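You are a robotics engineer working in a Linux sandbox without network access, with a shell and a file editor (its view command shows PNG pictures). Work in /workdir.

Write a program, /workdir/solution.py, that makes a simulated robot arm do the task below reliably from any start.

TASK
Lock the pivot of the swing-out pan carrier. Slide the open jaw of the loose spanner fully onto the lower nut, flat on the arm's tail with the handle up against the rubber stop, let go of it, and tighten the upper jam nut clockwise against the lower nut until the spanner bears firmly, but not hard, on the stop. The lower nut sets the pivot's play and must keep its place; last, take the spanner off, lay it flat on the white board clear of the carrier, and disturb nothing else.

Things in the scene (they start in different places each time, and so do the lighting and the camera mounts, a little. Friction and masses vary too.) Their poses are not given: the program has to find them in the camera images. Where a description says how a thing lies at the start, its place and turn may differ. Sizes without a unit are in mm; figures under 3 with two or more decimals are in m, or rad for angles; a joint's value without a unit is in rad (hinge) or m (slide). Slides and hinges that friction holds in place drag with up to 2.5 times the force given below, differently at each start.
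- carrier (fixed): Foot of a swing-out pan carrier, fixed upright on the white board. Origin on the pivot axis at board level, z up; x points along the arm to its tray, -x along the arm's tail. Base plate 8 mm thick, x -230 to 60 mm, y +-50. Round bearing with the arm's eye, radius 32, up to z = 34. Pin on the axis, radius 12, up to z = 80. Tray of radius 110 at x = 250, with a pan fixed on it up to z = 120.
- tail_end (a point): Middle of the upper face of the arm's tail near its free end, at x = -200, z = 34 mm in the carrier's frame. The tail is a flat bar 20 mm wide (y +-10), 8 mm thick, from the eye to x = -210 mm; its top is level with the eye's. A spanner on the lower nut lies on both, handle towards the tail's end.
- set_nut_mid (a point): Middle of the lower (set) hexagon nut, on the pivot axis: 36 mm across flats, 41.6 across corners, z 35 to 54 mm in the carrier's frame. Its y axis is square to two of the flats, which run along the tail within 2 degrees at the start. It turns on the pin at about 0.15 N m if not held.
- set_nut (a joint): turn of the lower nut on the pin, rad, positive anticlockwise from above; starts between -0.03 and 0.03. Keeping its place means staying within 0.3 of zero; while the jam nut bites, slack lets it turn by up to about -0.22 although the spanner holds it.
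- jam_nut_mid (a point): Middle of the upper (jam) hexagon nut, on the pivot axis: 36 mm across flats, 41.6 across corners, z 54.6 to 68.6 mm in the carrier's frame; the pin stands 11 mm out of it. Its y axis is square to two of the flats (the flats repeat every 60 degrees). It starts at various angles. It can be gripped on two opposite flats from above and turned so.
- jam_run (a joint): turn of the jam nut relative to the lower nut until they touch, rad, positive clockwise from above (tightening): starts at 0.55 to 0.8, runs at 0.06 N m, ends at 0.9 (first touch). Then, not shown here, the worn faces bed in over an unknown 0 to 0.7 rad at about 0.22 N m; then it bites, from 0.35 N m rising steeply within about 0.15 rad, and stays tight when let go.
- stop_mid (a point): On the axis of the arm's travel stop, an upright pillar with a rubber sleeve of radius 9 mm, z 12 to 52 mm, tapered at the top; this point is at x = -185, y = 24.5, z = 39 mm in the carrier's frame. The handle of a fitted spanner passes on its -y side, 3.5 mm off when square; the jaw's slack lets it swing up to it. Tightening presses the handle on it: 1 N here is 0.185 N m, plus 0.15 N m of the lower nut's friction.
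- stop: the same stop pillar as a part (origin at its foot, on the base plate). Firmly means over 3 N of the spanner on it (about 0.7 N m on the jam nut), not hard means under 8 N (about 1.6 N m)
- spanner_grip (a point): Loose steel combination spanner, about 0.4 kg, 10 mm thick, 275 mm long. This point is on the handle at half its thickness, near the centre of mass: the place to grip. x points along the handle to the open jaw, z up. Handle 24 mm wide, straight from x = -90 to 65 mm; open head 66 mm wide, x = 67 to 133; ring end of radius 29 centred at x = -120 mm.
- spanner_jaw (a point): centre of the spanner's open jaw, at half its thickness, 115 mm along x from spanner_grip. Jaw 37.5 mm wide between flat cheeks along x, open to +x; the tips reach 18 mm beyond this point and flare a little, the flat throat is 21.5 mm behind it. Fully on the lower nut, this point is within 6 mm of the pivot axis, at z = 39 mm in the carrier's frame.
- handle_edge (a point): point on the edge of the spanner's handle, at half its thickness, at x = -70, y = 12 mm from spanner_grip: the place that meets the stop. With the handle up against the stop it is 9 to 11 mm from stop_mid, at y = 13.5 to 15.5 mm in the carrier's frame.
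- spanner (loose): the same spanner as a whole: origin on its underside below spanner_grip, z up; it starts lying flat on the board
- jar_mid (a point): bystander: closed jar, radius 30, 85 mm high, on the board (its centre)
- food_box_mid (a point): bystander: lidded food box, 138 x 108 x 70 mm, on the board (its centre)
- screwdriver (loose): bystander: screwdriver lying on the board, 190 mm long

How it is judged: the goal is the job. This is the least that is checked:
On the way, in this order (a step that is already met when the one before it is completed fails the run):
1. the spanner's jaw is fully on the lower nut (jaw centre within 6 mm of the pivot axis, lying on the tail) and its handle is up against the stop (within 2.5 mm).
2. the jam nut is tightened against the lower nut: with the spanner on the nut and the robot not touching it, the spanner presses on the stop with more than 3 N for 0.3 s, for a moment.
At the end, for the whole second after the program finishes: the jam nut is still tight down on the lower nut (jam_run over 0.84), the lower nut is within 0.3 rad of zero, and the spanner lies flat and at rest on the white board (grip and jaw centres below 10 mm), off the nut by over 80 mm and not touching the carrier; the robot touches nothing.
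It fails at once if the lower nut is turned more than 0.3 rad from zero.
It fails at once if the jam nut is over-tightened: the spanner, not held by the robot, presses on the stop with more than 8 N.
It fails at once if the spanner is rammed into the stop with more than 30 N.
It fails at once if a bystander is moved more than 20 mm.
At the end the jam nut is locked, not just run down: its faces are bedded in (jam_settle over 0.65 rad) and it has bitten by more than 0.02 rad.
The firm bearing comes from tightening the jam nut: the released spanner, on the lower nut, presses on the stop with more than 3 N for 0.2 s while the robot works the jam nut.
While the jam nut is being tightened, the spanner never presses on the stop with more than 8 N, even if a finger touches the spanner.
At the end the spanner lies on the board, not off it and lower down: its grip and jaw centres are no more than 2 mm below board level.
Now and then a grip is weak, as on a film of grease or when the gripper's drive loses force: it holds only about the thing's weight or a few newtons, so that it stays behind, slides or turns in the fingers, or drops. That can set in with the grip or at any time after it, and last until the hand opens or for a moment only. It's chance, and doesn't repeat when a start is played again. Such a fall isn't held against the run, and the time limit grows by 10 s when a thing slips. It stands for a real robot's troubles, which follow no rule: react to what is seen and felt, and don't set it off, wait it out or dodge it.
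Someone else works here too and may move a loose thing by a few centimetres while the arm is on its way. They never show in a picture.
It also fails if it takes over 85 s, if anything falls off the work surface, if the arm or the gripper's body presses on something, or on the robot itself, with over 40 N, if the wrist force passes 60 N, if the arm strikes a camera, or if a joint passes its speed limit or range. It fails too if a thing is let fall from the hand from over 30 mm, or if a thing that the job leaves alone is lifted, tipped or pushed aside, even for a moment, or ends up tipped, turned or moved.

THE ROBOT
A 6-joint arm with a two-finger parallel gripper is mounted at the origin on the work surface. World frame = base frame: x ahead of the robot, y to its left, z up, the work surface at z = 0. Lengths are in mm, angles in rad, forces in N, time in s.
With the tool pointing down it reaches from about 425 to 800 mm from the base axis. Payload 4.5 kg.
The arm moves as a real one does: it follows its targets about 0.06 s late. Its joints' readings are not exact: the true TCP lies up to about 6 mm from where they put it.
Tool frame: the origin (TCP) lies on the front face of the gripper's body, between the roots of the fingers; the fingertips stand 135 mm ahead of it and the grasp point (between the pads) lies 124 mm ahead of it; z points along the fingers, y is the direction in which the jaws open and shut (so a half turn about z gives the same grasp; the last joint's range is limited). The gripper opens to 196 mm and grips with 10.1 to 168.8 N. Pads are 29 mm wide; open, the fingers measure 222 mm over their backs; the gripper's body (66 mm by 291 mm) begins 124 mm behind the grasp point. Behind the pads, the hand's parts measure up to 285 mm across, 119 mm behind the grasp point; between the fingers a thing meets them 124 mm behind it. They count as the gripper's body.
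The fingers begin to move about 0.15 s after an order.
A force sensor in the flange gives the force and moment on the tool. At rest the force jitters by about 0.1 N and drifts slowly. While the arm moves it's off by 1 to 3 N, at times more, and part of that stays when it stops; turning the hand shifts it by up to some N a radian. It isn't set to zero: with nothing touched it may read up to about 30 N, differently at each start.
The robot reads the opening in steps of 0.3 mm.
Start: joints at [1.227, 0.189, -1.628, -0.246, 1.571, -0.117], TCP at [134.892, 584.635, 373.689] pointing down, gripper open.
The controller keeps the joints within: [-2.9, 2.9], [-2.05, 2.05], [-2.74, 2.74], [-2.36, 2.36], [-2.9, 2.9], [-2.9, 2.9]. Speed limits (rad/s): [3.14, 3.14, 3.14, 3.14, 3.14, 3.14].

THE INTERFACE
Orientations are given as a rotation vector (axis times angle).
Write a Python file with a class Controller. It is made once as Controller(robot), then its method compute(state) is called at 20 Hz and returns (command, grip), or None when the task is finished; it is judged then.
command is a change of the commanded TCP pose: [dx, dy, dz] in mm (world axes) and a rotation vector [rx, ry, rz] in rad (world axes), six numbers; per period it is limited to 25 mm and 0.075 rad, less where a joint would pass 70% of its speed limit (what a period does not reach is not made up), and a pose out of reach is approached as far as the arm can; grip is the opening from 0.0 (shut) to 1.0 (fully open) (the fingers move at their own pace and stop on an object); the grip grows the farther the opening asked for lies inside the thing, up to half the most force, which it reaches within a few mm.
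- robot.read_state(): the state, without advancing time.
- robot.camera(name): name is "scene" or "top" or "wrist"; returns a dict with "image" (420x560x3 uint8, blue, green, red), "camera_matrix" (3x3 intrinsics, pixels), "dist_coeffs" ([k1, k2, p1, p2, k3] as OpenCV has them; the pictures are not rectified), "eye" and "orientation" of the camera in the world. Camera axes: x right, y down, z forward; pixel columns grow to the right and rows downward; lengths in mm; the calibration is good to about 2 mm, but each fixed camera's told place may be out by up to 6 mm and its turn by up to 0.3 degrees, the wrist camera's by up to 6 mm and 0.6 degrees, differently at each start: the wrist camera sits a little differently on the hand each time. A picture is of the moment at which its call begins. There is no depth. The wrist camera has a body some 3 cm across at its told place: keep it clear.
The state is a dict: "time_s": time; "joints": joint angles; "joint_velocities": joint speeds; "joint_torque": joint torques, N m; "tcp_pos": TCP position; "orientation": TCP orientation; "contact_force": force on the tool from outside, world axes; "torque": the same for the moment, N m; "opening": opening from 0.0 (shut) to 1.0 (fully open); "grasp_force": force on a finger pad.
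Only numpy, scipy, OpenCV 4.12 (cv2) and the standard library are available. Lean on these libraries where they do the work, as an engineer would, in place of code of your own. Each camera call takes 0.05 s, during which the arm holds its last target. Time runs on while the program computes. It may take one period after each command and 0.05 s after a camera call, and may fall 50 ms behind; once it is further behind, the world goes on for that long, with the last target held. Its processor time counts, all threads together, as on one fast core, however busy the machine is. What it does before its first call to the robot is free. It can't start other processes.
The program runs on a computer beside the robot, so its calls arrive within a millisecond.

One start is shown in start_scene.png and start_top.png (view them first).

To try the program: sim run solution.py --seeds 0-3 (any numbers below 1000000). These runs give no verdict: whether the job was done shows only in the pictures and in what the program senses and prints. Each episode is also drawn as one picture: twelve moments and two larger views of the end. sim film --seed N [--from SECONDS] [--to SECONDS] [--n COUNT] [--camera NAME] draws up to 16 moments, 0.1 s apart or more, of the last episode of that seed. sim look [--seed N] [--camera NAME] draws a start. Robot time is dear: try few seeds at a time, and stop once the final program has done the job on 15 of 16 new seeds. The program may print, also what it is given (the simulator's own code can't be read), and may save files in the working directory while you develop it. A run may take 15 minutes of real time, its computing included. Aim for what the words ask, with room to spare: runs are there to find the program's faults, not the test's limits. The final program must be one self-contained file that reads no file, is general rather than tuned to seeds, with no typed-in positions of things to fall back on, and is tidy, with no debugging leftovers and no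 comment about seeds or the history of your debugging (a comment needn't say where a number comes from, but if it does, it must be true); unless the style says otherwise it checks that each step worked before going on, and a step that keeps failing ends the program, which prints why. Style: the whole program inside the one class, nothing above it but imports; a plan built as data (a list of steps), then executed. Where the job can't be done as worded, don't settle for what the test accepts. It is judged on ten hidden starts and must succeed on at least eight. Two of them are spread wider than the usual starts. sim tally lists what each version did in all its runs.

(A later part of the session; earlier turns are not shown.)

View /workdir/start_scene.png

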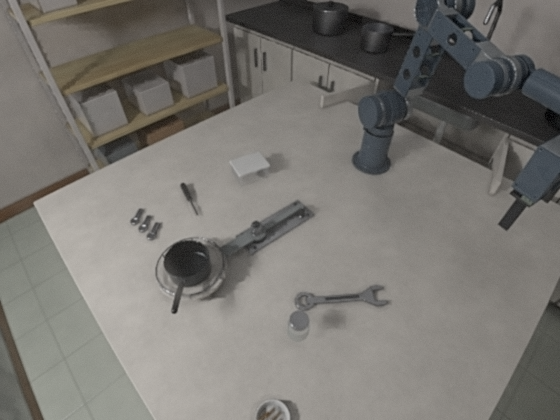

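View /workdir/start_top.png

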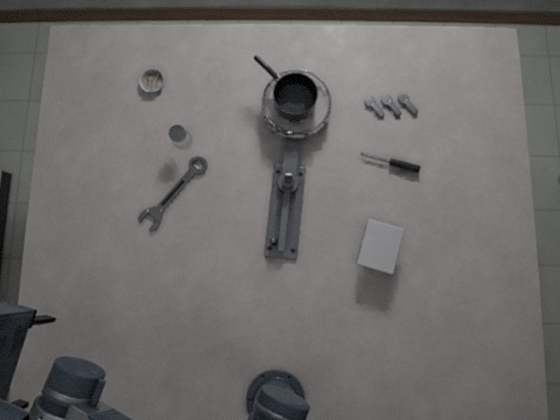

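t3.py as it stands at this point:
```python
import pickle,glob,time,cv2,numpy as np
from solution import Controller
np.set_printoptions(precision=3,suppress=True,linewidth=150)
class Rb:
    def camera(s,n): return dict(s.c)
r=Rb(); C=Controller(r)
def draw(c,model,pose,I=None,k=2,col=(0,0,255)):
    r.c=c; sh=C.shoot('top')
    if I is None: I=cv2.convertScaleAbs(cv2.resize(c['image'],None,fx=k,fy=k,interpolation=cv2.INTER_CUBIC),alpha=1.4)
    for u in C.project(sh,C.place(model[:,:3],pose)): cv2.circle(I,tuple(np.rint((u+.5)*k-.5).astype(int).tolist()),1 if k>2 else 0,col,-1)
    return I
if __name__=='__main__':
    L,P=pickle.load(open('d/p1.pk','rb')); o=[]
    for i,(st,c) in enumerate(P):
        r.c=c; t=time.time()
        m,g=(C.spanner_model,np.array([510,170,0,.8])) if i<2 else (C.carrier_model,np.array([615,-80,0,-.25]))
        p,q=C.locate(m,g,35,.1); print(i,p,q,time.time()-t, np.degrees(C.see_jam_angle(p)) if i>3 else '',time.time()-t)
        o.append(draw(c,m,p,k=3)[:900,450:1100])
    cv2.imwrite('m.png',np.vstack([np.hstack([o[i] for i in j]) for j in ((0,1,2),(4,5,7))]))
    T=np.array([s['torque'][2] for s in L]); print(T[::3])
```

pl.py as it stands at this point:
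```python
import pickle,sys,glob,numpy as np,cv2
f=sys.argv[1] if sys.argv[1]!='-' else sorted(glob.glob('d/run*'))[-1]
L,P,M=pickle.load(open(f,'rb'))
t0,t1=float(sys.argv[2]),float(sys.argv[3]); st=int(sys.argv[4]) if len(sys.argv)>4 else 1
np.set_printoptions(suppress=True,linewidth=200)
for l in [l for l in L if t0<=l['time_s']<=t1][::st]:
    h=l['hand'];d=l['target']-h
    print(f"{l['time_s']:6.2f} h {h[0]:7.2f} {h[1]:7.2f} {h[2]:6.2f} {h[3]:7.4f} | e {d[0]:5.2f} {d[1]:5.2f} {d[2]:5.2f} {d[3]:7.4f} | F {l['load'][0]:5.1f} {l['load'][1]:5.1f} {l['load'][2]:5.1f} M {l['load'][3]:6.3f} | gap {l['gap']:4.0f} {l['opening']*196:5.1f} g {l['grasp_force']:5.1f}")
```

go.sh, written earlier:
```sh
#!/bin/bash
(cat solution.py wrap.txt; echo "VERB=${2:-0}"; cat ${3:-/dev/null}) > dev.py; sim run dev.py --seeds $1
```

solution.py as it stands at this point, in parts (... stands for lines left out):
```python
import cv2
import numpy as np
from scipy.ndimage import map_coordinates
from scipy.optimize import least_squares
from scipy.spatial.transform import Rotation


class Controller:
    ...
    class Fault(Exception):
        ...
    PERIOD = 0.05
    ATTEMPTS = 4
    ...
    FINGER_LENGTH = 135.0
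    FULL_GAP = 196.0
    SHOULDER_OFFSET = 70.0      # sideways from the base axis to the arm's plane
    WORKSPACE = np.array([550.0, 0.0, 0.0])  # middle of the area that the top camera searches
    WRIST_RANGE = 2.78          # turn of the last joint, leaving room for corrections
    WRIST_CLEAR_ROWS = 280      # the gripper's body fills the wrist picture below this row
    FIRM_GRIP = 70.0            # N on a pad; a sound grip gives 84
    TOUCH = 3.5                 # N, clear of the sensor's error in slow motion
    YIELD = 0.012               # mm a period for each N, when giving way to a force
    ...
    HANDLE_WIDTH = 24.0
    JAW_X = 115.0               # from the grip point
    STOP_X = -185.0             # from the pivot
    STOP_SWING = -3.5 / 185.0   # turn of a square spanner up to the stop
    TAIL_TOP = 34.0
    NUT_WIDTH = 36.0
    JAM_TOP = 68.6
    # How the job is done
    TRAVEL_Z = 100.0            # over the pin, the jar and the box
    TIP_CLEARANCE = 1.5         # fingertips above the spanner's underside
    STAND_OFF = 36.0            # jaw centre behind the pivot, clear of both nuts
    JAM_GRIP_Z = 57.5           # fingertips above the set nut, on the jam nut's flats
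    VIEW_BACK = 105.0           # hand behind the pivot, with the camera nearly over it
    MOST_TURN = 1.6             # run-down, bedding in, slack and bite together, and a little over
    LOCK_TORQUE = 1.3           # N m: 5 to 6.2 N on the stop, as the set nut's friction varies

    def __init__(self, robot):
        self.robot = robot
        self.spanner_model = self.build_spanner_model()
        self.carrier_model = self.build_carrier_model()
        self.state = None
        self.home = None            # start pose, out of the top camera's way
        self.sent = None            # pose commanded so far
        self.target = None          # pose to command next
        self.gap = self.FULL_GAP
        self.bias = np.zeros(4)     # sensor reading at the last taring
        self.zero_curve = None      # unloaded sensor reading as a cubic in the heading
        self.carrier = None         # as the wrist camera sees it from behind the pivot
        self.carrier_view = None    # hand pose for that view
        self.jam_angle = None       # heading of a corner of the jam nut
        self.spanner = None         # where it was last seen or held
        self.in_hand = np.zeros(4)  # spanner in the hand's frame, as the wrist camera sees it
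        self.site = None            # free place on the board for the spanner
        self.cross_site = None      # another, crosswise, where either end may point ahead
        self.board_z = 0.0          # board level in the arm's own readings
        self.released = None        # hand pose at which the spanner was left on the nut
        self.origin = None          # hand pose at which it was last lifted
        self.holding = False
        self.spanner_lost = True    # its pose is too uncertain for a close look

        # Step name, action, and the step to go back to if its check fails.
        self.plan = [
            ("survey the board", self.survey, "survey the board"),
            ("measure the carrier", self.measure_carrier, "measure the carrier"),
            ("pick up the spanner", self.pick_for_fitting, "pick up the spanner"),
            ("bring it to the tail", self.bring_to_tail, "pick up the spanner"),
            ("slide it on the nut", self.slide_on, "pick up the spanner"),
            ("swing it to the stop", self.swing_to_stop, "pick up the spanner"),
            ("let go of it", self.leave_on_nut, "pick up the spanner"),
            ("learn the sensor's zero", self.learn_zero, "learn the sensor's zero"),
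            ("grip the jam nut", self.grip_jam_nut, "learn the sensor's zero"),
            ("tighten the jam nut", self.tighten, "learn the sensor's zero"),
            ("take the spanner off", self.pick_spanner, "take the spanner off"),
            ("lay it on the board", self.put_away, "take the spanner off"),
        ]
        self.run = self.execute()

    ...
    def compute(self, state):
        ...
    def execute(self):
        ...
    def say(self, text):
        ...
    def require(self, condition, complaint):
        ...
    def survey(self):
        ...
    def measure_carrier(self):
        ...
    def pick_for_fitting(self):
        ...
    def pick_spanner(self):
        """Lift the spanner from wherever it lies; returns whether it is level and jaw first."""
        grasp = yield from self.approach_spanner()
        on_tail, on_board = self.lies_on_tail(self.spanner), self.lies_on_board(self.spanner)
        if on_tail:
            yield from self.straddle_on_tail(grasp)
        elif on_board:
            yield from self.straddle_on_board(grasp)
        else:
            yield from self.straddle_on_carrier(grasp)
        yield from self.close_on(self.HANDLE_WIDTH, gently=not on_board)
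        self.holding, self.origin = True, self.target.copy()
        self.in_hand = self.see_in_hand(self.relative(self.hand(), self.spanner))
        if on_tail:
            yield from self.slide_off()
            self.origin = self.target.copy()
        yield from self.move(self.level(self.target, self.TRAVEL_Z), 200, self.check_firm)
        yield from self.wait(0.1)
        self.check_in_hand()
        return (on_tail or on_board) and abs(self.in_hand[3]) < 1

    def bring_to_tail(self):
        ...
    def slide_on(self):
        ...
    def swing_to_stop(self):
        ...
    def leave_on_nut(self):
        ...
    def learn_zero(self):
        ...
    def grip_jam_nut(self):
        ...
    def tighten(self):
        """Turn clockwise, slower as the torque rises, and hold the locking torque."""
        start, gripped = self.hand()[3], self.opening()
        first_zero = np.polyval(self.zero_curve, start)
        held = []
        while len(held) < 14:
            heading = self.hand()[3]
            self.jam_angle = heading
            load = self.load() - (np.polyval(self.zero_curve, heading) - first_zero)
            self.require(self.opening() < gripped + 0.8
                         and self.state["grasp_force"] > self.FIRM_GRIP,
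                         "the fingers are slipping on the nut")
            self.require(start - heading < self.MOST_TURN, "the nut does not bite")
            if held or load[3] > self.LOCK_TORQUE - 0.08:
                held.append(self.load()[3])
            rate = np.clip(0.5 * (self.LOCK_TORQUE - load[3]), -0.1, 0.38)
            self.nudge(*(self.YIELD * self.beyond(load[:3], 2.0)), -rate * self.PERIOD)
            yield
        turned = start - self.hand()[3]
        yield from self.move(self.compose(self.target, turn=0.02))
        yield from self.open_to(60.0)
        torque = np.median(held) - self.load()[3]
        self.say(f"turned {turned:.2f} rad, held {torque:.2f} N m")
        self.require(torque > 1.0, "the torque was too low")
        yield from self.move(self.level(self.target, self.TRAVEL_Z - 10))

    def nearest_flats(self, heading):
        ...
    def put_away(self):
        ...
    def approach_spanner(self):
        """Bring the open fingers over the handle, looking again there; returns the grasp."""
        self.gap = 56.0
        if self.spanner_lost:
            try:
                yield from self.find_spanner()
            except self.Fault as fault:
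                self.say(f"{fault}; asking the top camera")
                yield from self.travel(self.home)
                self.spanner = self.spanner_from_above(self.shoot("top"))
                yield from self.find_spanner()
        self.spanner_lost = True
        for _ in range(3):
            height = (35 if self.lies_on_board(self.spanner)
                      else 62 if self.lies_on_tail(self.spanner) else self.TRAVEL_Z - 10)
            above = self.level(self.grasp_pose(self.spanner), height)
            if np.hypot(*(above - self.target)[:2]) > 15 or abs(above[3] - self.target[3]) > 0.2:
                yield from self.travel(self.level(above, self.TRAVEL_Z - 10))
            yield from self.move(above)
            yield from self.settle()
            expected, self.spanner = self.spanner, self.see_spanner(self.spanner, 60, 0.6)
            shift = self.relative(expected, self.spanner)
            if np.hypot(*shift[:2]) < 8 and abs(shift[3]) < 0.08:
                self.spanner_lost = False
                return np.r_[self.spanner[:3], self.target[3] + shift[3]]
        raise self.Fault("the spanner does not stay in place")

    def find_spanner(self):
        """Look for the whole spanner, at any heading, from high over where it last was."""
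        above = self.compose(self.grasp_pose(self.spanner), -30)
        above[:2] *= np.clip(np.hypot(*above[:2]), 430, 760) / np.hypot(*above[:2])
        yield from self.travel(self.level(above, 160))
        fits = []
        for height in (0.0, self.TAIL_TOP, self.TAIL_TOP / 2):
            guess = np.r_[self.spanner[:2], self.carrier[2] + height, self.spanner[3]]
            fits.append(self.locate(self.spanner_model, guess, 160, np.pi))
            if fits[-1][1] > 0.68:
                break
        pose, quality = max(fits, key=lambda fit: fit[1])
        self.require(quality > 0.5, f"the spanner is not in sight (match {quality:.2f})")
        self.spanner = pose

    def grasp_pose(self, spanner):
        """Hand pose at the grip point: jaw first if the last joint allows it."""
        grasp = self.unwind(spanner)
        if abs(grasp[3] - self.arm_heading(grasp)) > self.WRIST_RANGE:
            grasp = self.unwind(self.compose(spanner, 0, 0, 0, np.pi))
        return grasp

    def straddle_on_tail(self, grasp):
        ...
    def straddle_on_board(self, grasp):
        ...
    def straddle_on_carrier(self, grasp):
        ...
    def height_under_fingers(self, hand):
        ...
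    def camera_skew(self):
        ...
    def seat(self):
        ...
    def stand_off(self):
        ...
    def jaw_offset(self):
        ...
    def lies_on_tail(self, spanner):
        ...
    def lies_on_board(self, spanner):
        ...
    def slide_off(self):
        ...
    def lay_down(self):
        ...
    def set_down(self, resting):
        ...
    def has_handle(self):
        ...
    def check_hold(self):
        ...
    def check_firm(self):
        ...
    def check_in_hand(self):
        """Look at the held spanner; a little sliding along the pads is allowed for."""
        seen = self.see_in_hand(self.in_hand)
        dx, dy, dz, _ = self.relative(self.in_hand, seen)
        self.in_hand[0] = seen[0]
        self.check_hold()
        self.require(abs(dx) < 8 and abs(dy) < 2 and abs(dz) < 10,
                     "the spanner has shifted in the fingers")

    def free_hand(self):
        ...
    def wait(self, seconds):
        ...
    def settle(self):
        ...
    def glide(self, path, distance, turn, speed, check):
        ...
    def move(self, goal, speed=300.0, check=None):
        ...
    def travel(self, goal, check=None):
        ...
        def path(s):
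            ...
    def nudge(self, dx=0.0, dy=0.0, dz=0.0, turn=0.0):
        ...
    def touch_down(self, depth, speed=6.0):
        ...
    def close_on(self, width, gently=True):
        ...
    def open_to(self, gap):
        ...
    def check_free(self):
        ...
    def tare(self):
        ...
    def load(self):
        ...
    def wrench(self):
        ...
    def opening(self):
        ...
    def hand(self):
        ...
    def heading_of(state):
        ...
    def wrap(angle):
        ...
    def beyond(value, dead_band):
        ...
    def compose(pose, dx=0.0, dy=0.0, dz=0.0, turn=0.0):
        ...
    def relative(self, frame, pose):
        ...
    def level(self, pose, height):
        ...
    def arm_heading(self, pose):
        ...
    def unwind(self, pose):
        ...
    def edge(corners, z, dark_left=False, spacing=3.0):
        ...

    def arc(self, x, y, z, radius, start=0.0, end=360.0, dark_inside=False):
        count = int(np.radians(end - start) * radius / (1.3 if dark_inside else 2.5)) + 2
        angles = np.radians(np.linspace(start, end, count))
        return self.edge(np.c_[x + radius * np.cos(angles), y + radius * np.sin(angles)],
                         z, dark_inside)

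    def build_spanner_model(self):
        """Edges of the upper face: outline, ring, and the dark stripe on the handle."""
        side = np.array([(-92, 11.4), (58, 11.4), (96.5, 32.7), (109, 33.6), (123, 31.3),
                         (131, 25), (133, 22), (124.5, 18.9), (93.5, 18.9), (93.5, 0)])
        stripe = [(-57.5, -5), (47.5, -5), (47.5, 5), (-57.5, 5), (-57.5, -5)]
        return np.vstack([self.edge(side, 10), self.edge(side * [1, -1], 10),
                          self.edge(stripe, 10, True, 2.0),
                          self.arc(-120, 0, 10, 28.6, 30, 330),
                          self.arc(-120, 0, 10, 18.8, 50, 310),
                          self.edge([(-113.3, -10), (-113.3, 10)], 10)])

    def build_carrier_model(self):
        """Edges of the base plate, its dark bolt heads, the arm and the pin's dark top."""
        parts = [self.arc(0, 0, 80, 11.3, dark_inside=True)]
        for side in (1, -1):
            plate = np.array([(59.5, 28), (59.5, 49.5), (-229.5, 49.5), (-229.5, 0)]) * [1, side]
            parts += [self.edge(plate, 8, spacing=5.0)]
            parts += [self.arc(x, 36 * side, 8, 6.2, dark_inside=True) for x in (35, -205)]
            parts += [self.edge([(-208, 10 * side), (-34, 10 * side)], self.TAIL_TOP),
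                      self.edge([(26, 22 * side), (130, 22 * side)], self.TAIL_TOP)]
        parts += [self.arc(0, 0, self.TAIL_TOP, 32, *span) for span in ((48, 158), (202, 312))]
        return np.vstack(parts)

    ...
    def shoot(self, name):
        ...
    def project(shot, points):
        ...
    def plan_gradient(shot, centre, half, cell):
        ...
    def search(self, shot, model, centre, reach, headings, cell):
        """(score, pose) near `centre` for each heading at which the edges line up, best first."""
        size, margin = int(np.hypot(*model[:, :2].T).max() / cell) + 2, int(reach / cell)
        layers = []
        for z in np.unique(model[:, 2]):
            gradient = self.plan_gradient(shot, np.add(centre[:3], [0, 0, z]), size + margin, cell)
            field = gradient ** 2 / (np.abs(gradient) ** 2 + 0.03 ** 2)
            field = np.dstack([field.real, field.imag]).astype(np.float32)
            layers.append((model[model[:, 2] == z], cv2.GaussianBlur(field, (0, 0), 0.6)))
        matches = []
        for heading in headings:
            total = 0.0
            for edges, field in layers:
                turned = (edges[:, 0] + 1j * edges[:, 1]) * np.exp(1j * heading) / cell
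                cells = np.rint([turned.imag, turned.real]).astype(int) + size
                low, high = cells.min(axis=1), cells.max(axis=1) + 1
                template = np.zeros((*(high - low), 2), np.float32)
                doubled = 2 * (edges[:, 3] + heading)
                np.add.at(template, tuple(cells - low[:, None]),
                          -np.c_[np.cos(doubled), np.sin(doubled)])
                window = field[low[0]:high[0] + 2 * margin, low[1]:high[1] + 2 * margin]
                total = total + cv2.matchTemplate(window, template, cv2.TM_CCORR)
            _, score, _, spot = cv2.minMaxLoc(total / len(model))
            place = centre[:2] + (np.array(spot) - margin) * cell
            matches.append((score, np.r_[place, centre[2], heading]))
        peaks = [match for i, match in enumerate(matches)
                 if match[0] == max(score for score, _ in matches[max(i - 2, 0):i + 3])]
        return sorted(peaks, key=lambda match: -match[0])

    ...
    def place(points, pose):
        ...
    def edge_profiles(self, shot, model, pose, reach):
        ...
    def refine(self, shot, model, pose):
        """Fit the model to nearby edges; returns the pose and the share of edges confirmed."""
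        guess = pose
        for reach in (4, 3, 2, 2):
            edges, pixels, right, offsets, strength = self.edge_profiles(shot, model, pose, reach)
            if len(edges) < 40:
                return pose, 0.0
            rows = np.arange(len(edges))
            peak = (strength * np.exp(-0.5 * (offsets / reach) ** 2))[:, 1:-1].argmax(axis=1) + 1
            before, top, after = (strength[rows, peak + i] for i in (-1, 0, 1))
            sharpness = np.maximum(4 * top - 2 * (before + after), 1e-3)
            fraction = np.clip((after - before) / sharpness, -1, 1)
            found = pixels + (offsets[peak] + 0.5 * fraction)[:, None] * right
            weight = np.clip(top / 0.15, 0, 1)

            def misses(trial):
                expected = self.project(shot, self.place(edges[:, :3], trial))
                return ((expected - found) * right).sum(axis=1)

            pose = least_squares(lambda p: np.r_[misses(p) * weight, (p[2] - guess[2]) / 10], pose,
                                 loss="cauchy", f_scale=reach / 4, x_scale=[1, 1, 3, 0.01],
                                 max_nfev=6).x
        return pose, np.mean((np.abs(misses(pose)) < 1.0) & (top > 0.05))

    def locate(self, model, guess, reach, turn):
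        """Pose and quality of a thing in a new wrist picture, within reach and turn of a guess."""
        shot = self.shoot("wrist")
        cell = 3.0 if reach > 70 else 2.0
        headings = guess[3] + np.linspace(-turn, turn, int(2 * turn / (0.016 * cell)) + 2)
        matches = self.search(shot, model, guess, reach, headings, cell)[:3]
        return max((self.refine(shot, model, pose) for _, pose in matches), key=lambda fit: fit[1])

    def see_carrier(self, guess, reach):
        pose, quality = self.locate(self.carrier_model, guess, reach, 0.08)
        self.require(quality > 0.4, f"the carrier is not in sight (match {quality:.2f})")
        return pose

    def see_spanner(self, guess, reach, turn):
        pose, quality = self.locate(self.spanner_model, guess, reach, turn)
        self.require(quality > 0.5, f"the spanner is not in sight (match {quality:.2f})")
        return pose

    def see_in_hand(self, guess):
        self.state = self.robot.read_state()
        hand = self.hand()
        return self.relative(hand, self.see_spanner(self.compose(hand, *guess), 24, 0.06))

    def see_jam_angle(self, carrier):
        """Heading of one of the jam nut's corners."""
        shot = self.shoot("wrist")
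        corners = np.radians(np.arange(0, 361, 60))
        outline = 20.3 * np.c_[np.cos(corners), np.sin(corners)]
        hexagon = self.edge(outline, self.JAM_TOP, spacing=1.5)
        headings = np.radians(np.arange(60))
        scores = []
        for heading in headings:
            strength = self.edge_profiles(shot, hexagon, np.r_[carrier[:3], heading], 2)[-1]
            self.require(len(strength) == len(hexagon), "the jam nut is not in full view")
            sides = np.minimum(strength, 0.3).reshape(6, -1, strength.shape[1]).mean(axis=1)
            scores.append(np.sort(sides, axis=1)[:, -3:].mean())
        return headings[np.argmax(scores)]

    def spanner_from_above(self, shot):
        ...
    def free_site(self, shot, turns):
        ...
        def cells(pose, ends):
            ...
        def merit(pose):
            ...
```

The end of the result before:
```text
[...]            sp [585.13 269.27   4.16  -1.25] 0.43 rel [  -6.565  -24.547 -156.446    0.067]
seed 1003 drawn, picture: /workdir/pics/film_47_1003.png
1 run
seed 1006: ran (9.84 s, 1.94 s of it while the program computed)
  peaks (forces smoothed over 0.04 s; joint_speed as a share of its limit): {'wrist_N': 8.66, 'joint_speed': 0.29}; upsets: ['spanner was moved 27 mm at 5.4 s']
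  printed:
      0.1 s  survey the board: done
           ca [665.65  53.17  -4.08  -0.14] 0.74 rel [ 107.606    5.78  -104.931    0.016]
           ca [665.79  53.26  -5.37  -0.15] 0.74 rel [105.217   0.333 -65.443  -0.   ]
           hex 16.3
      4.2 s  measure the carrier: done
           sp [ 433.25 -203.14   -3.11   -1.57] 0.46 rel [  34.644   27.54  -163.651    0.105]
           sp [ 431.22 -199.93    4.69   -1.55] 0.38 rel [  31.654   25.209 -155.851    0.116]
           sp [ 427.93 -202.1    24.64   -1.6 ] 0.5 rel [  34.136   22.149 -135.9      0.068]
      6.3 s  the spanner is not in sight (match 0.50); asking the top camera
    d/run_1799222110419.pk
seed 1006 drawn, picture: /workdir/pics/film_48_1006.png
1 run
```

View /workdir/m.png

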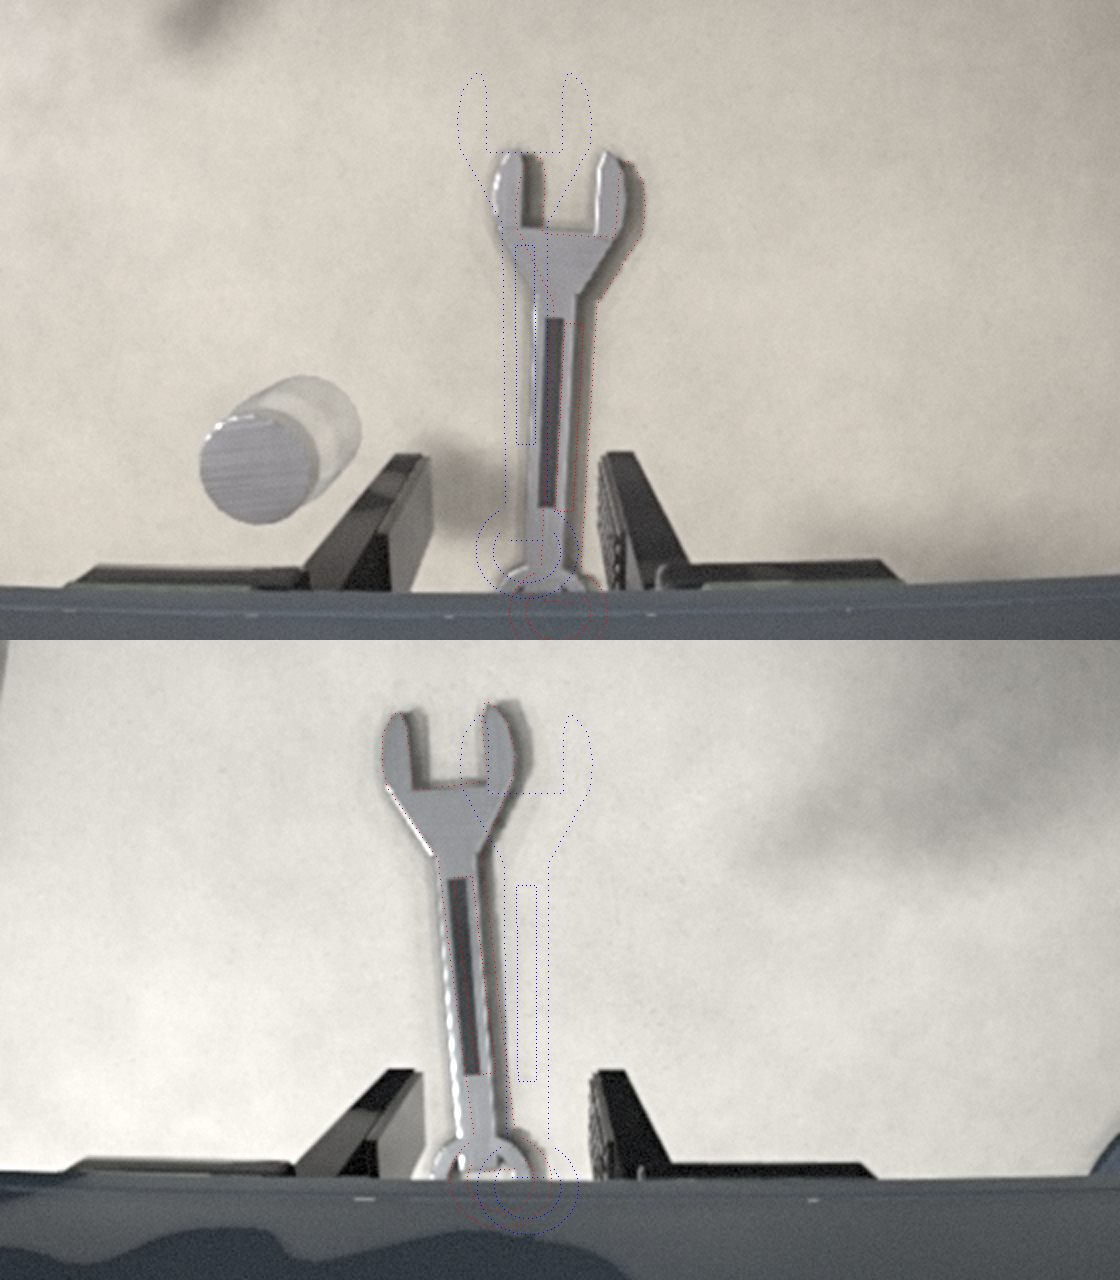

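```bash
cd /workdir; cp solution.py v1.py; cat > mkb.py <<'E'
from t3 import *
B=[]
for f in sorted(glob.glob('d/run*')):
    L,P,M=pickle.load(open(f,'rb')); seen=set()
    for k,t,c,p,q,x in P:
        if k!='sp' or t in seen: continue
        seen.add(t); h=x[2]
        if q<.62:
            if f in sorted(glob.glob('d/run*'))[-2:] and h[2]>150:
                r.c=c; sh=C.shoot('wrist'); p,q=max((C.refine(sh,C.spanner_model,C.compose(p,0,dy,0,a)) for dy in range(-12,13,3) for a in(-.05,0,.05)),key=lambda z:z[1]); print('fixed',p,q)
            else: continue
        r.c=c; sh=C.shoot('wrist'); p,q=C.refine(sh,C.spanner_model,p)
        m=np.zeros((420,560),'u1'); cv2.fillConvexPoly(m,np.rint(C.project(sh,C.place(np.array([(-60,-7,10),(50,-7,10),(50,7,10),(-60,7,10.)]),p))).astype('i4'),1); m[300:]=0
        B.append(dict(c=c,flip=dict(c,image=cv2.inpaint(c['image'],m,2,cv2.INPAINT_TELEA)),p=p,h=h,wide=h[2]>150,f=f,t=t))
pickle.dump(B,open('d/bench.pkl','wb')); print(len(B),sum(b['wide'] for b in B))
E
python3 mkb.py
python3 - <<'E'
s=open('/workdir/solution.py').read()
def rep(a,b):
    global s
    assert s.count(a)==1,a
    s=s.replace(a,b)
rep('''        self.spanner_model = self.build_spanner_model()
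''','''        self.spanner_faces = self.build_spanner_models()
        self.spanner_model = self.spanner_faces[0]      # the face that is up
''')
a=s.index('    def build_spanner_model'); b=s.index('    def build_carrier_model')
s=s[:a]+'''    def build_spanner_models(self):
        """Edges of the two faces: one has a dark stripe on the handle, the other is plain."""
        side = np.array([(-92, 11.4), (58, 11.4), (96.5, 32.7), (109, 33.6), (123, 31.3),
                         (131, 25), (133, 22), (124.5, 18.9), (93.5, 18.9), (93.5, 0)])
        plain = np.vstack([self.edge(side, 10), self.edge(side * [1, -1], 10),
                           self.arc(-120, 0, 10, 28.6, 30, 330),
                           self.arc(-120, 0, 10, 18.8, 50, 310),
                           self.edge([(-113.3, -10), (-113.3, 10)], 10)])
        stripe = [(-57.5, -5), (47.5, -5), (47.5, 5), (-57.5, 5), (-57.5, -5)]
        return np.vstack([plain, self.edge(stripe, 10, True, 2.0)]), plain

'''+s[b:]
rep('''        """Fit the model to nearby edges; returns the pose and the share of edges confirmed."""''','''        """Fit the model to nearby edges; returns the pose and how well the picture confirms it."""''')
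rep('''        return pose, np.mean((np.abs(misses(pose)) < 1.0) & (top > 0.05))
''','''        # Lengthwise edges fit just as well end for end, so the others count for half the quality.
        confirmed = (np.abs(misses(pose)) < 1.0) & (top > 0.05)
        crosswise = np.abs(np.sin(edges[:, 3])) > 0.05
        return pose, (confirmed.mean() + confirmed[crosswise].sum() / max(crosswise.sum(), 20)) / 2
''')
a=s.index('    def locate'); b=s.index('    def see_carrier')
s=s[:a]+'''    def locate(self, shot, model, guess, reach, turn):
        """Pose and quality of a thing in a wrist picture, within reach and turn of a guess."""
        cell = 3.0 if reach > 70 else 2.0
        headings = guess[3] + np.linspace(-turn, turn, int(2 * turn / (0.016 * cell)) + 2)
        matches = self.search(shot, model, guess, reach, headings, cell)[:3]
        best = (guess, 0.0)
        # A shadow repeats the outline a little to one side, so try either side of each match.
        for aside in (0, 4, -4, 8, -8, 12, -12):
            fits = [self.refine(shot, model, self.compose(pose, dy=aside)) for _, pose in matches]
            best = max([best] + fits, key=lambda fit: fit[1])
            if best[1] > self.SURE_MATCH:
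                break
        return best

'''+s[b:]
rep("self.locate(self.carrier_model, guess,",'self.locate(self.shoot("wrist"), self.carrier_model, guess,')
rep("self.locate(self.spanner_model, guess, reach",'self.locate(self.shoot("wrist"), self.spanner_model, guess, reach')
rep('''    LOCK_TORQUE''','''    SURE_MATCH = 0.68           # fit quality that ends a search
    FAIR_MATCH = 0.45           # least fit quality that is believed
    LOCK_TORQUE''')
open('/workdir/solution.py','w').write(s)
E
cat > bench.py <<'E'
from t3 import *
from multiprocessing import Pool
cv2.setNumThreads(1)
B=pickle.load(open('d/bench.pkl','rb'))
def one(a):
    i,flip=a; b=B[i]; rng=np.random.default_rng(i); r.c=b['flip' if flip else 'c']; sh=C.shoot('wrist'); m=C.spanner_faces[flip]; t=time.process_time()
    if b['wide']: g=b['p']+[*rng.uniform(-40,40,2),rng.uniform(-4,4),rng.uniform(-3,3)]; p,q=C.locate(sh,m,g,160,np.pi)
    elif b['h'][2]-b['p'][2]>15: g=b['p']+[*rng.uniform(-8,8,2),rng.uniform(-5,5),rng.uniform(-.1,.1)]; p,q=C.locate(sh,m,g,60,.6)
    else: g=b['p']+[*rng.uniform(-4,4,2),rng.uniform(-4,4),rng.uniform(-.02,.02)]; p,q=C.locate(sh,m,g,24,.06)
    t=time.process_time()-t
    rev=max(C.refine(sh,m,C.compose(b['p'],dx,0,0,np.pi))[1] for dx in(-10,-5,0))
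    oth=C.refine(sh,C.spanner_faces[1-flip],b['p'])[1]
    return np.r_[C.relative(b['p'],p),q,t,rev,oth]
if __name__=='__main__':
  for flip in (0,1):
    R=np.array(Pool(4).map(one,[(i,flip) for i in range(len(B))])); w=np.array([b['wide'] for b in B])
    for nm,k in (('wide',w),('near',~w)):
        X=R[k]; print('flip',flip,nm,len(X),'err p95',np.percentile(np.abs(X[:,:4]),95,0),'q',np.percentile(X[:,4],[0,2,10,50]),'t',np.percentile(X[:,5],[50,100]),'rev',np.percentile(X[:,6],[50,100]),'other',np.percentile(X[:,7],[0,50,100]))
    for i in np.where((np.abs(R[:,:2]).max(1)>2)|(np.abs(R[:,3])>.02))[0]: print('   bad',i,B[i]['wide'],R[i])
E
OMP_NUM_THREADS=1 python3 bench.py
```

```text
fixed [595.931 274.077  -8.139  -1.365] 0.8660130718954249
fixed [ 439.328 -202.143   -7.08    -1.613] 0.8780487804878049
511 48
flip 0 wide 48 err p95 [1.03  0.165 3.054 0.003] q [0.536 0.654 0.69  0.804] t [0.406 0.927] rev [0.441 0.526] other [0.522 0.76  0.892]
flip 0 near 463 err p95 [0.105 0.06  0.808 0.001] q [0.633 0.678 0.712 0.796] t [0.034 0.604] rev [0.426 0.58 ] other [0.613 0.777 0.953]
flip 1 wide 48 err p95 [1.532 0.937 6.298 0.008] q [0.558 0.646 0.691 0.761] t [0.395 0.877] rev [0.384 0.549] other [0.409 0.603 0.704]
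flip 1 near 463 err p95 [1.248 1.617 4.434 0.015] q [0.514 0.661 0.694 0.772] t [0.031 0.521] rev [0.389 0.549] other [0.48  0.617 0.764]
   bad 193 False [-2.198 -0.155  3.913 -0.     0.687  0.149  0.367  0.694]
   bad 207 False [-2.727 -0.182  7.195  0.002  0.775  0.147  0.395  0.649]
   bad 250 False [11.123 -1.368 -3.84  -0.045  0.514  0.16   0.415  0.668]
   bad 287 False [ 0.18  -2.292  1.97   0.023  0.74   0.028  0.397  0.592]
   bad 295 False [ 1.763 -2.595  6.74   0.015  0.794  0.147  0.296  0.576]
   bad 353 False [-2.214  0.966 -7.041  0.001  0.761  0.151  0.413  0.603]
   bad 370 False [ 2.454  2.008  3.281 -0.018  0.709  0.152  0.308  0.596]
   bad 380 False [-2.964 -0.214  5.492  0.003  0.757  0.149  0.393  0.663]
   bad 453 True [-2.189  0.058  2.975  0.003  0.832  0.393  0.345  0.62 ]
   bad 464 False [-2.034  0.285  2.147  0.003  0.871  0.148  0.363  0.563]
   bad 494 True [-1.237  2.989  9.783 -0.002  0.693  0.381  0.365  0.555]
```

```bash
cd /workdir; python3 - <<'E'
s=open('/workdir/solution.py').read()
def rep(a,b):
    global s
    assert s.count(a)==1,a
    s=s.replace(a,b)
rep('''        self.spanner_faces = self.build_spanner_models()
        self.spanner_model = self.spanner_faces[0]      # the face that is up
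''','''        self.plain_face, self.stripe = self.build_spanner_model()
        self.striped_face = np.vstack([self.plain_face, self.stripe])
        self.spanner_model = self.striped_face  # the face that is up; a fall can turn it over
''')
rep('''    def build_spanner_models(self):
        """Edges of the two faces: one has a dark stripe on the handle, the other is plain."""''','''    def build_spanner_model(self):
        """Edges of the outline, and of the dark stripe that one face has on the handle."""''')
rep("plain = np.vstack([self.edge(side, 10), self.edge(side * [1, -1], 10),","plain = np.vstack([self.edge(side, 10), self.edge(side * [1, -1], 10),")
rep("return np.vstack([plain, self.edge(stripe, 10, True, 2.0)]), plain","return plain, self.edge(stripe, 10, True, 2.0)")
a=s.index('        fits = []\n        for height'); b=s.index('    def grasp_pose')
s=s[:a]+'''        shot = self.shoot("wrist")
        heights = (0.0,) if self.origin is None else (0.0, self.TAIL_TOP, self.TAIL_TOP / 2)
        fits = []
        for height, face in product(heights, (self.striped_face, self.plain_face)):
            guess = np.r_[self.spanner[:2], self.carrier[2] + height, self.spanner[3]]
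            fits.append(self.locate(shot, face, guess, 160, np.pi / 2, either_way=True))
            if fits[-1][1] > self.SURE_MATCH:
                break
        pose, quality = max(fits, key=lambda fit: fit[1])
        self.require(quality > self.FAIR_MATCH, f"no spanner in sight (match {quality:.2f})")
        self.spanner = pose
        self.spanner_model = self.striped_face if self.has_stripe(shot, pose) else self.plain_face

'''+s[b:]
rep("import cv2\n","from itertools import product\n\nimport cv2\n")
rep('''            expected, self.spanner = self.spanner, self.see_spanner(self.spanner, 60, 0.6)
''','''            expected = self.spanner
            self.spanner = self.see_spanner(expected, 60, 0.5, either_way=True)
''')
rep('''    def locate(self, shot, model, guess, reach, turn):''','''    def locate(self, shot, model, guess, reach, turn, either_way=False):''')
rep('''        matches = self.search(shot, model, guess, reach, headings, cell)[:3]
''','''        matches = []
        for end in (0, np.pi) if either_way else (0,):
            matches += self.search(shot, model, guess, reach, headings + end, cell)[:2]
''')
a=s.index('    def see_carrier'); b=s.index('    def see_in_hand')
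s=s[:a]+'''    def see_carrier(self, guess, reach):
        pose, quality = self.locate(self.shoot("wrist"), self.carrier_model, guess, reach, 0.08)
        self.require(quality > self.FAIR_MATCH, f"no carrier in sight (match {quality:.2f})")
        return pose

    def see_spanner(self, guess, reach, turn, either_way=False):
        pose, quality = self.locate(self.shoot("wrist"), self.spanner_model, guess, reach, turn,
                                    either_way)
        self.require(quality > self.FAIR_MATCH, f"no spanner in sight (match {quality:.2f})")
        return pose

    def has_stripe(self, shot, spanner):
        strength = self.edge_profiles(shot, self.stripe, spanner, 3)[-1]
        return np.mean(strength.max(axis=1) > 0.12) > 0.7

'''+s[b:]
rep('''        self.in_hand = self.see_in_hand(self.relative(self.hand(), self.spanner))
''','''        seen = self.see_in_hand(self.relative(self.hand(), self.spanner))
        if self.spanner_model is self.plain_face:
            # The pads centre the handle the same way each time, and the stripe showed it better.
            seen[1], seen[3] = self.in_hand[1], self.camera_skew() + np.pi * round(seen[3] / np.pi)
        self.in_hand = seen
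''')
rep("abs(dy) < 2 and","abs(dy) < 4 and")
open('/workdir/solution.py','w').write(s)
E
awk 'length>100{print FILENAME": "FNR": "length}' solution.py
sed -i 's/m=C.spanner_faces\[flip\]/F=(C.striped_face,C.plain_face); m=F[flip]/; s/C.locate(sh,m,g,160,np.pi)/C.locate(sh,m,g,160,np.pi\/2,True)/; s/C.locate(sh,m,g,60,.6)/C.locate(sh,m,g,60,.5,True)/; s/oth=.*/oth=np.mean(C.edge_profiles(sh,C.stripe,p,3)[-1].max(1)>.12)/' bench.py; OMP_NUM_THREADS=1 python3 bench.py
cat > t8.py <<'E'
from t3 import *
R=[];H=[]
rng=np.random.default_rng(0)
for f in sorted(glob.glob('d/run*')):
    L,P,M=pickle.load(open(f,'rb'))
    for i,(k,t,c,p,q,x) in enumerate([p for p in P if p[0]=='ca']):
        r.c=c; t0=time.process_time(); p2,q2=C.locate(C.shoot('wrist'),C.carrier_model,x[0],x[1][0],.08); R.append([min(i,2),*C.relative(p,p2),q2,time.process_time()-t0])
R=np.array(R)
for i in range(3): X=R[R[:,0]==i]; print(i,len(X),np.abs(X[:,1:5]).max(0),np.percentile(X[:,5],[0,10,50]),X[:,6].max())
E
python3 t8.py
```

```text
flip 0 wide 48 err p95 [1.028 0.187 3.097 0.001] q [0.668 0.685 0.713 0.804] t [0.462 1.163] rev [0.441 0.526] other [0.895 1.    1.   ]
flip 0 near 463 err p95 [0.089 0.053 0.673 0.001] q [0.633 0.678 0.712 0.796] t [0.035 1.201] rev [0.426 0.58 ] other [0.899 1.    1.   ]
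   bad 226 True [ 8.843 -0.702 22.359  0.003  0.787  0.777  0.48   1.   ]
flip 1 wide 48 err p95 [2.148 0.971 8.466 0.006] q [0.586 0.647 0.688 0.768] t [0.435 1.097] rev [0.384 0.549] other [0.    0.    0.456]
flip 1 near 463 err p95 [1.092 1.613 4.138 0.015] q [0.514 0.661 0.695 0.772] t [0.033 0.695] rev [0.389 0.549] other [0.    0.    0.386]
   bad 12 True [-2.076  0.769 -1.541 -0.001  0.793  0.45   0.336  0.   ]
   bad 193 False [-2.836 -3.141 18.514  0.     0.742  0.416  0.367  0.   ]
   bad 207 False [-2.727 -0.182  7.195  0.002  0.775  0.236  0.395  0.   ]
   bad 226 True [ 9.294 -0.158 22.706 -0.     0.756  0.526  0.416  0.158]
   bad 250 False [11.123 -1.368 -3.84  -0.045  0.514  0.168  0.415  0.   ]
   bad 287 False [ 0.18  -2.292  1.97   0.023  0.74   0.027  0.397  0.   ]
   bad 311 False [-2.1   -0.083  1.192 -0.     0.668  0.695  0.335  0.   ]
   bad 370 False [ 2.454  2.008  3.281 -0.018  0.709  0.241  0.308  0.   ]
   bad 380 False [-2.985 -0.229  5.804  0.003  0.763  0.227  0.393  0.   ]
   bad 422 True [ 4.438  0.871 -5.796 -0.002  0.586  1.081  0.334  0.   ]
   bad 453 True [-2.187  0.059  2.961  0.003  0.832  0.43   0.345  0.   ]
   bad 464 False [-2.042  0.289  1.897  0.003  0.881  0.227  0.363  0.   ]
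   bad 494 True [-1.238  3.006  9.857 -0.002  0.697  0.396  0.365  0.053]
0 37 [0.636 0.702 3.528 0.003] [0.636 0.729 0.791] 0.4580864739999999
1 37 [0.029 0.02  0.158 0.   ] [0.696 0.711 0.78 ] 0.11212248900000077
2 35 [0.607 1.015 4.809 0.023] [0.571 0.583 0.644] 0.5240184820000007
```

```bash
cd /workdir; sed -i 's/def locate(s,m,g,\*a,\*\*k):/def locate(s,sh,m,g,*a,**k):/; s/p,q=super().locate(m,g,\*a,\*\*k); n=.*/p,q=super().locate(sh,m,g,*a,**k); n="ca" if m is s.carrier_model else "sp"/; s/if VERB: print(.      .,n,/if VERB: print("      ",n,len(m),/' wrap.txt; mk(){ (cat inj.txt; echo "CASES=[lambda s,d: $2]; DUR=$3; GAP=$4") > i_$1.txt; }
mk g "d.startswith('pick up') and s.state['time_s']>s.M[-1][0]+0.3" 0.2 24.5
./go.sh 1002 1 i_g.txt; ./go.sh 1003; ./go.sh 1006
```

```text
seed 1002: ran (54.61 s, 2.21 s of it while the program computed)
  peaks (forces smoothed over 0.04 s; joint_speed as a share of its limit): {'wrist_N': 12.86, 'joint_speed': 0.49}
  printed:
      0.1 s  survey the board: done
           ca 555 [ 628.7  -100.15    3.5    -0.05] 0.72 rel [ 99.253   7.803 -97.389  -0.013]
           ca 555 [ 629.51 -100.23    4.14   -0.05] 0.75 rel [105.939   0.032 -56.012  -0.   ]
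           hex 43.0
      4.3 s  measure the carrier: done
    d/run_1799222376767.pk
           sp 410 [592.23 270.3    5.54  -0.88] 0.75 rel [  21.983   -0.107 -155.264   -0.046]
           sp 410 [592.68 269.53   6.92  -0.87] 0.8 rel [  0.758  -0.096 -28.392   0.002]
           sp 410 [592.07 268.76   4.89  -0.88] 0.81 rel [ 0.281 -0.853  4.23  -0.006]
           sp 410 [591.79 269.76 101.14  -0.87] 0.76 rel [-0.725 -0.596  1.156 -0.001]
     12.7 s  pick up the spanner: done
    INJECT 13.03 [592.9 248.1  98.9  -0.8]
     13.4 s  bring it to the tail: the spanner left the fingers
           sp 410 [574.86 125.98   3.51  -0.61] 0.78 rel [  24.273   -0.296 -156.057   -0.027]
           sp 410 [575.47 125.08   8.21  -0.62] 0.94 rel [  1.007  -0.383 -26.352  -0.007]
           sp 410 [574.76 124.33   6.5   -0.62] 0.87 rel [-0.034 -0.937  5.719 -0.003]
           sp 410 [574.51 124.99 101.4   -0.62] 0.81 rel [-0.718 -0.636  1.514 -0.   ]
     21.1 s  pick up the spanner: done
           sp 410 [479.72 -92.32 100.93  -0.05] 0.7 rel [ 0.287 -0.73   1.473  0.002]
           sp 410 [478.82 -91.94  37.32  -0.05] 0.84 rel [ 0.234 -0.549  2.378 -0.001]
     24.5 s  bring it to the tail: done
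     27.5 s  slide it on the nut: done
     29.4 s  swing it to the stop: done
           sp 410 [515.29 -91.56  37.6   -0.07] 0.77 rel [ -0.056  -0.994 -22.534   0.003]
     30.2 s  jaw 1.0 mm off the axis, handle -0.2 mm off the stop
     30.2 s  let go of it: done
     33.4 s  learn the sensor's zero: done
           ca 555 [ 629.73 -102.39    4.35   -0.05] 0.65 rel [103.813  -1.626 -91.287  -0.751]
           hex 42.9
     36.6 s  grip the jam nut: done
     41.8 s  turned 1.31 rad, held 1.25 N m
     42.2 s  tighten the jam nut: done
           sp 410 [515.25 -91.64  36.8   -0.07] 0.77 rel [  0.004  -0.119 -25.151  -0.005]
           sp 410 [515.47 -91.73  37.    -0.07] 0.75 rel [ 0.266 -0.612  1.841  0.   ]
           sp 410 [476.3  -89.28  37.79  -0.07] 0.85 rel [ 0.279 -0.596  1.523 -0.002]
           sp 410 [476.58 -89.25 100.32  -0.07] 0.7 rel [ 0.607 -0.544  0.396  0.   ]
     48.6 s  take the spanner off: done
           sp 410 [447.58  91.85   0.31  -0.21] 0.79 rel [ -2.564  -0.823 -99.653  -0.008]
     53.2 s  lay it on the board: done
seed 1002 drawn, picture: /workdir/pics/film_49_1002.png
1 run
seed 1003: ran (44.76 s, 1.51 s of it while the program computed)
  peaks (forces smoothed over 0.04 s; joint_speed as a share of its limit): {'wrist_N': 14.9, 'joint_speed': 0.61}; upsets: ['spanner was moved 34 mm at 2.1 s']
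  printed:
      0.1 s  survey the board: done
      4.2 s  measure the carrier: done
    d/run_1799222434146.pk
     12.5 s  pick up the spanner: done
     16.3 s  bring it to the tail: done
     19.2 s  slide it on the nut: done
     20.9 s  swing it to the stop: done
     21.7 s  jaw 0.4 mm off the axis, handle 0.2 mm off the stop
     21.7 s  let go of it: done
     24.6 s  learn the sensor's zero: done
     27.9 s  grip the jam nut: done
     31.7 s  turned 0.79 rad, held 1.28 N m
     32.1 s  tighten the jam nut: done
     38.5 s  take the spanner off: done
     43.4 s  lay it on the board: done
seed 1003 drawn, picture: /workdir/pics/film_50_1003.png
1 run
seed 1006: ran (44.93 s, 2.33 s of it while the program computed)
  peaks (forces smoothed over 0.04 s; joint_speed as a share of its limit): {'wrist_N': 25.61, 'joint_speed': 0.49}; upsets: ['spanner was moved 27 mm at 5.5 s']
  printed:
      0.1 s  survey the board: done
      4.3 s  measure the carrier: done
    d/run_1799222481513.pk
     12.9 s  pick up the spanner: done
     16.6 s  bring it to the tail: done
     19.5 s  slide it on the nut: done
     21.2 s  swing it to the stop: done
     22.0 s  jaw 0.4 mm off the axis, handle -0.5 mm off the stop
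     22.0 s  let go of it: done
     24.8 s  learn the sensor's zero: done
     28.2 s  grip the jam nut: done
     32.2 s  turned 0.85 rad, held 1.26 N m
     32.6 s  tighten the jam nut: done
     39.0 s  take the spanner off: done
     43.6 s  lay it on the board: done
seed 1006 drawn, picture: /workdir/pics/film_51_1006.png
1 run
```

```bash
cd /workdir; (cat i_g.txt; echo "Controller.has_stripe=lambda s,sh,p: s.origin is None") > i_h.txt; ./go.sh 28 1 i_h.txt; python3 - <<'E'
import pickle,glob,numpy as np
for f in sorted(glob.glob('/workdir/d/run*'))[-12:]:
    L,P,M=pickle.load(open(f,'rb'))
    F=np.array([l['contact_force'] for l in L]); t=np.array([l['time_s'] for l in L])
    from scipy.ndimage import median_filter
    d=np.linalg.norm(F-median_filter(F,(21,1)),axis=1); i=d.argmax()
    print(f[-9:],round(t[i],1),d[i].round(1),[m for tt,m in M if tt>=t[i]][:1],L[i]['hand'][2].round(1),L[i]['load'].round(1))
E
```

```text
seed 28: stopped at 30.77 s: the force at the wrist passed 60 N (30.77 s, 2.78 s of it while the program computed)
  peaks (forces smoothed over 0.04 s; joint_speed as a share of its limit): {'wrist_N': 64.23, 'joint_speed': 0.44}
  printed:
      0.1 s  survey the board: done
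           ca 555 [647.79 158.72  -3.1   -0.26] 0.81 rel [ 110.711    0.418 -103.897    0.016]
           ca 555 [647.62 158.92  -3.49  -0.26] 0.86 rel [105.041  -0.016 -63.548   0.   ]
           hex 19.1
      3.8 s  measure the carrier: done
           sp 410 [ 615.68 -154.88   -4.42    3.03] 0.9 rel [  35.695    1.552 -164.496    3.087]
    d/run_1799222542678.pk
           sp 410 [ 614.63 -155.16   -2.54    3.03] 0.83 rel [ -1.267  -0.385 -38.212   3.14 ]
           sp 410 [ 614.56 -153.64   -3.35   -3.25] 0.8 rel [ 0.008  1.526 -3.988 -3.142]
           sp 410 [ 614.02 -153.51   93.61   -3.25] 0.73 rel [-0.784  1.653 -6.34   3.14 ]
           sp 410 [414.17 520.14  -1.11   0.1 ] 0.82 rel [  4.155   2.696 -35.574   0.001]
           sp 410 [413.7  521.38  -1.97   0.1 ] 0.78 rel [-0.194  1.395 -2.488 -0.002]
           sp 410 [412.67 521.72  94.9    0.1 ] 0.68 rel [-1.383  1.669 -5.109  0.   ]
     26.1 s  pick up the spanner: done
    INJECT 26.45 [424.8 501.6  98.9   0.1]
     26.9 s  bring it to the tail: the spanner left the fingers
           sp 410 [478.03 400.73  -4.45   0.06] 0.66 rel [  32.088   12.87  -164.199    0.114]
           sp 296 [478.41 401.63  -4.74   0.06] 0.68 rel [  32.421   13.795 -164.482    0.11 ]
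seed 28 drawn, picture: /workdir/pics/film_52_28.png
1 run
452124.pk 10.9 22.8 ['pick up the spanner: done'] -0.7 [  5.9 -10.4  19.5   0.2]
452849.pk 12.0 20.5 ['pick up the spanner: done'] -0.7 [ 6.5  7.  18.1 -0.2]
530456.pk 11.3 18.8 ['pick up the spanner: done'] -0.8 [-10.3  -2.1  15.9   0.2]
638333.pk 10.9 20.5 ['pick up the spanner: done'] -0.7 [-9.   6.8 16.9  0.3]
740725.pk 25.1 23.4 ['pick up the spanner: done'] -0.6 [-9.7 -5.  20.2 -0.3]
740845.pk 19.6 23.8 ['pick up the spanner: done'] 7.3 [-13.4  -2.6  19.5   0.3]
096918.pk 1.9 3.8 ['measure the carrier: done'] 235.2 [17.3  7.2 15.3  0.2]
110419.pk 1.6 3.3 ['measure the carrier: done'] 234.7 [12.8  7.9  4.   0.3]
376767.pk 19.5 13.8 ['pick up the spanner: done'] -0.8 [-5.9 -4.9 12.7 -0.2]
434146.pk 36.3 13.5 ['take the spanner off: done'] 36.6 [ 12.   -3.4 -10.   -0.1]
481513.pk 11.2 28.0 ['pick up the spanner: done'] -0.7 [ -7.9 -12.4  24.   -0.3]
542678.pk 24.5 16.8 ['pick up the spanner: done'] -0.9 [-8.7 -5.9 13.9 -0.3]
```

View /workdir/pics/film_52_28.png

```bash
cd /workdir; sim film --seed 28 --from 29 --to 30.8 --n 8 --camera wrist; python3 pl.py - 28.5 31 2 | tail -20
```

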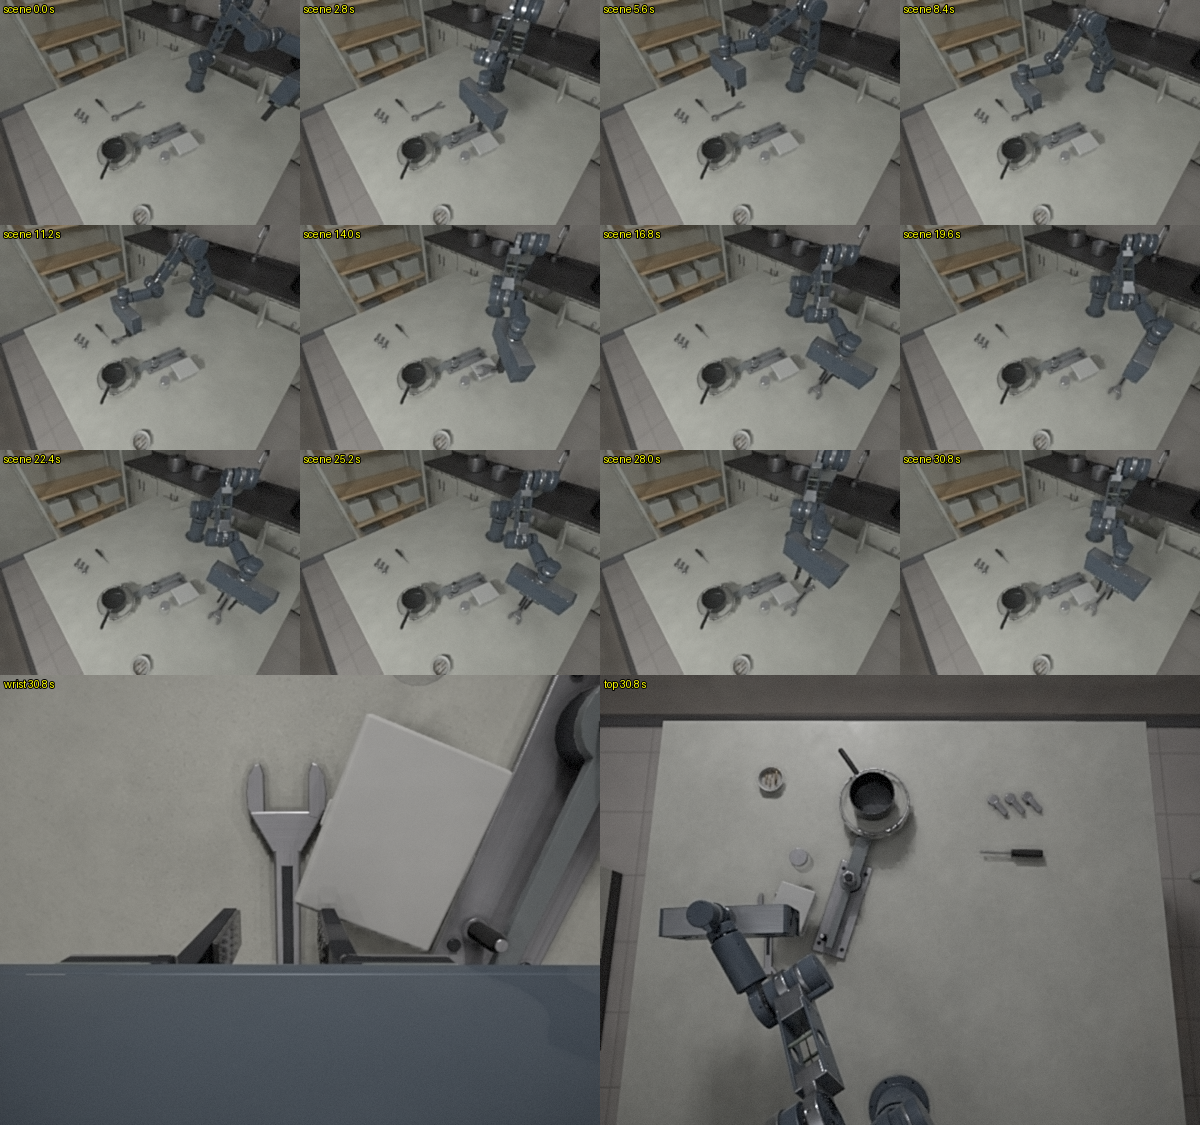

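```text
picture: /workdir/pics/part_3_28.png
```

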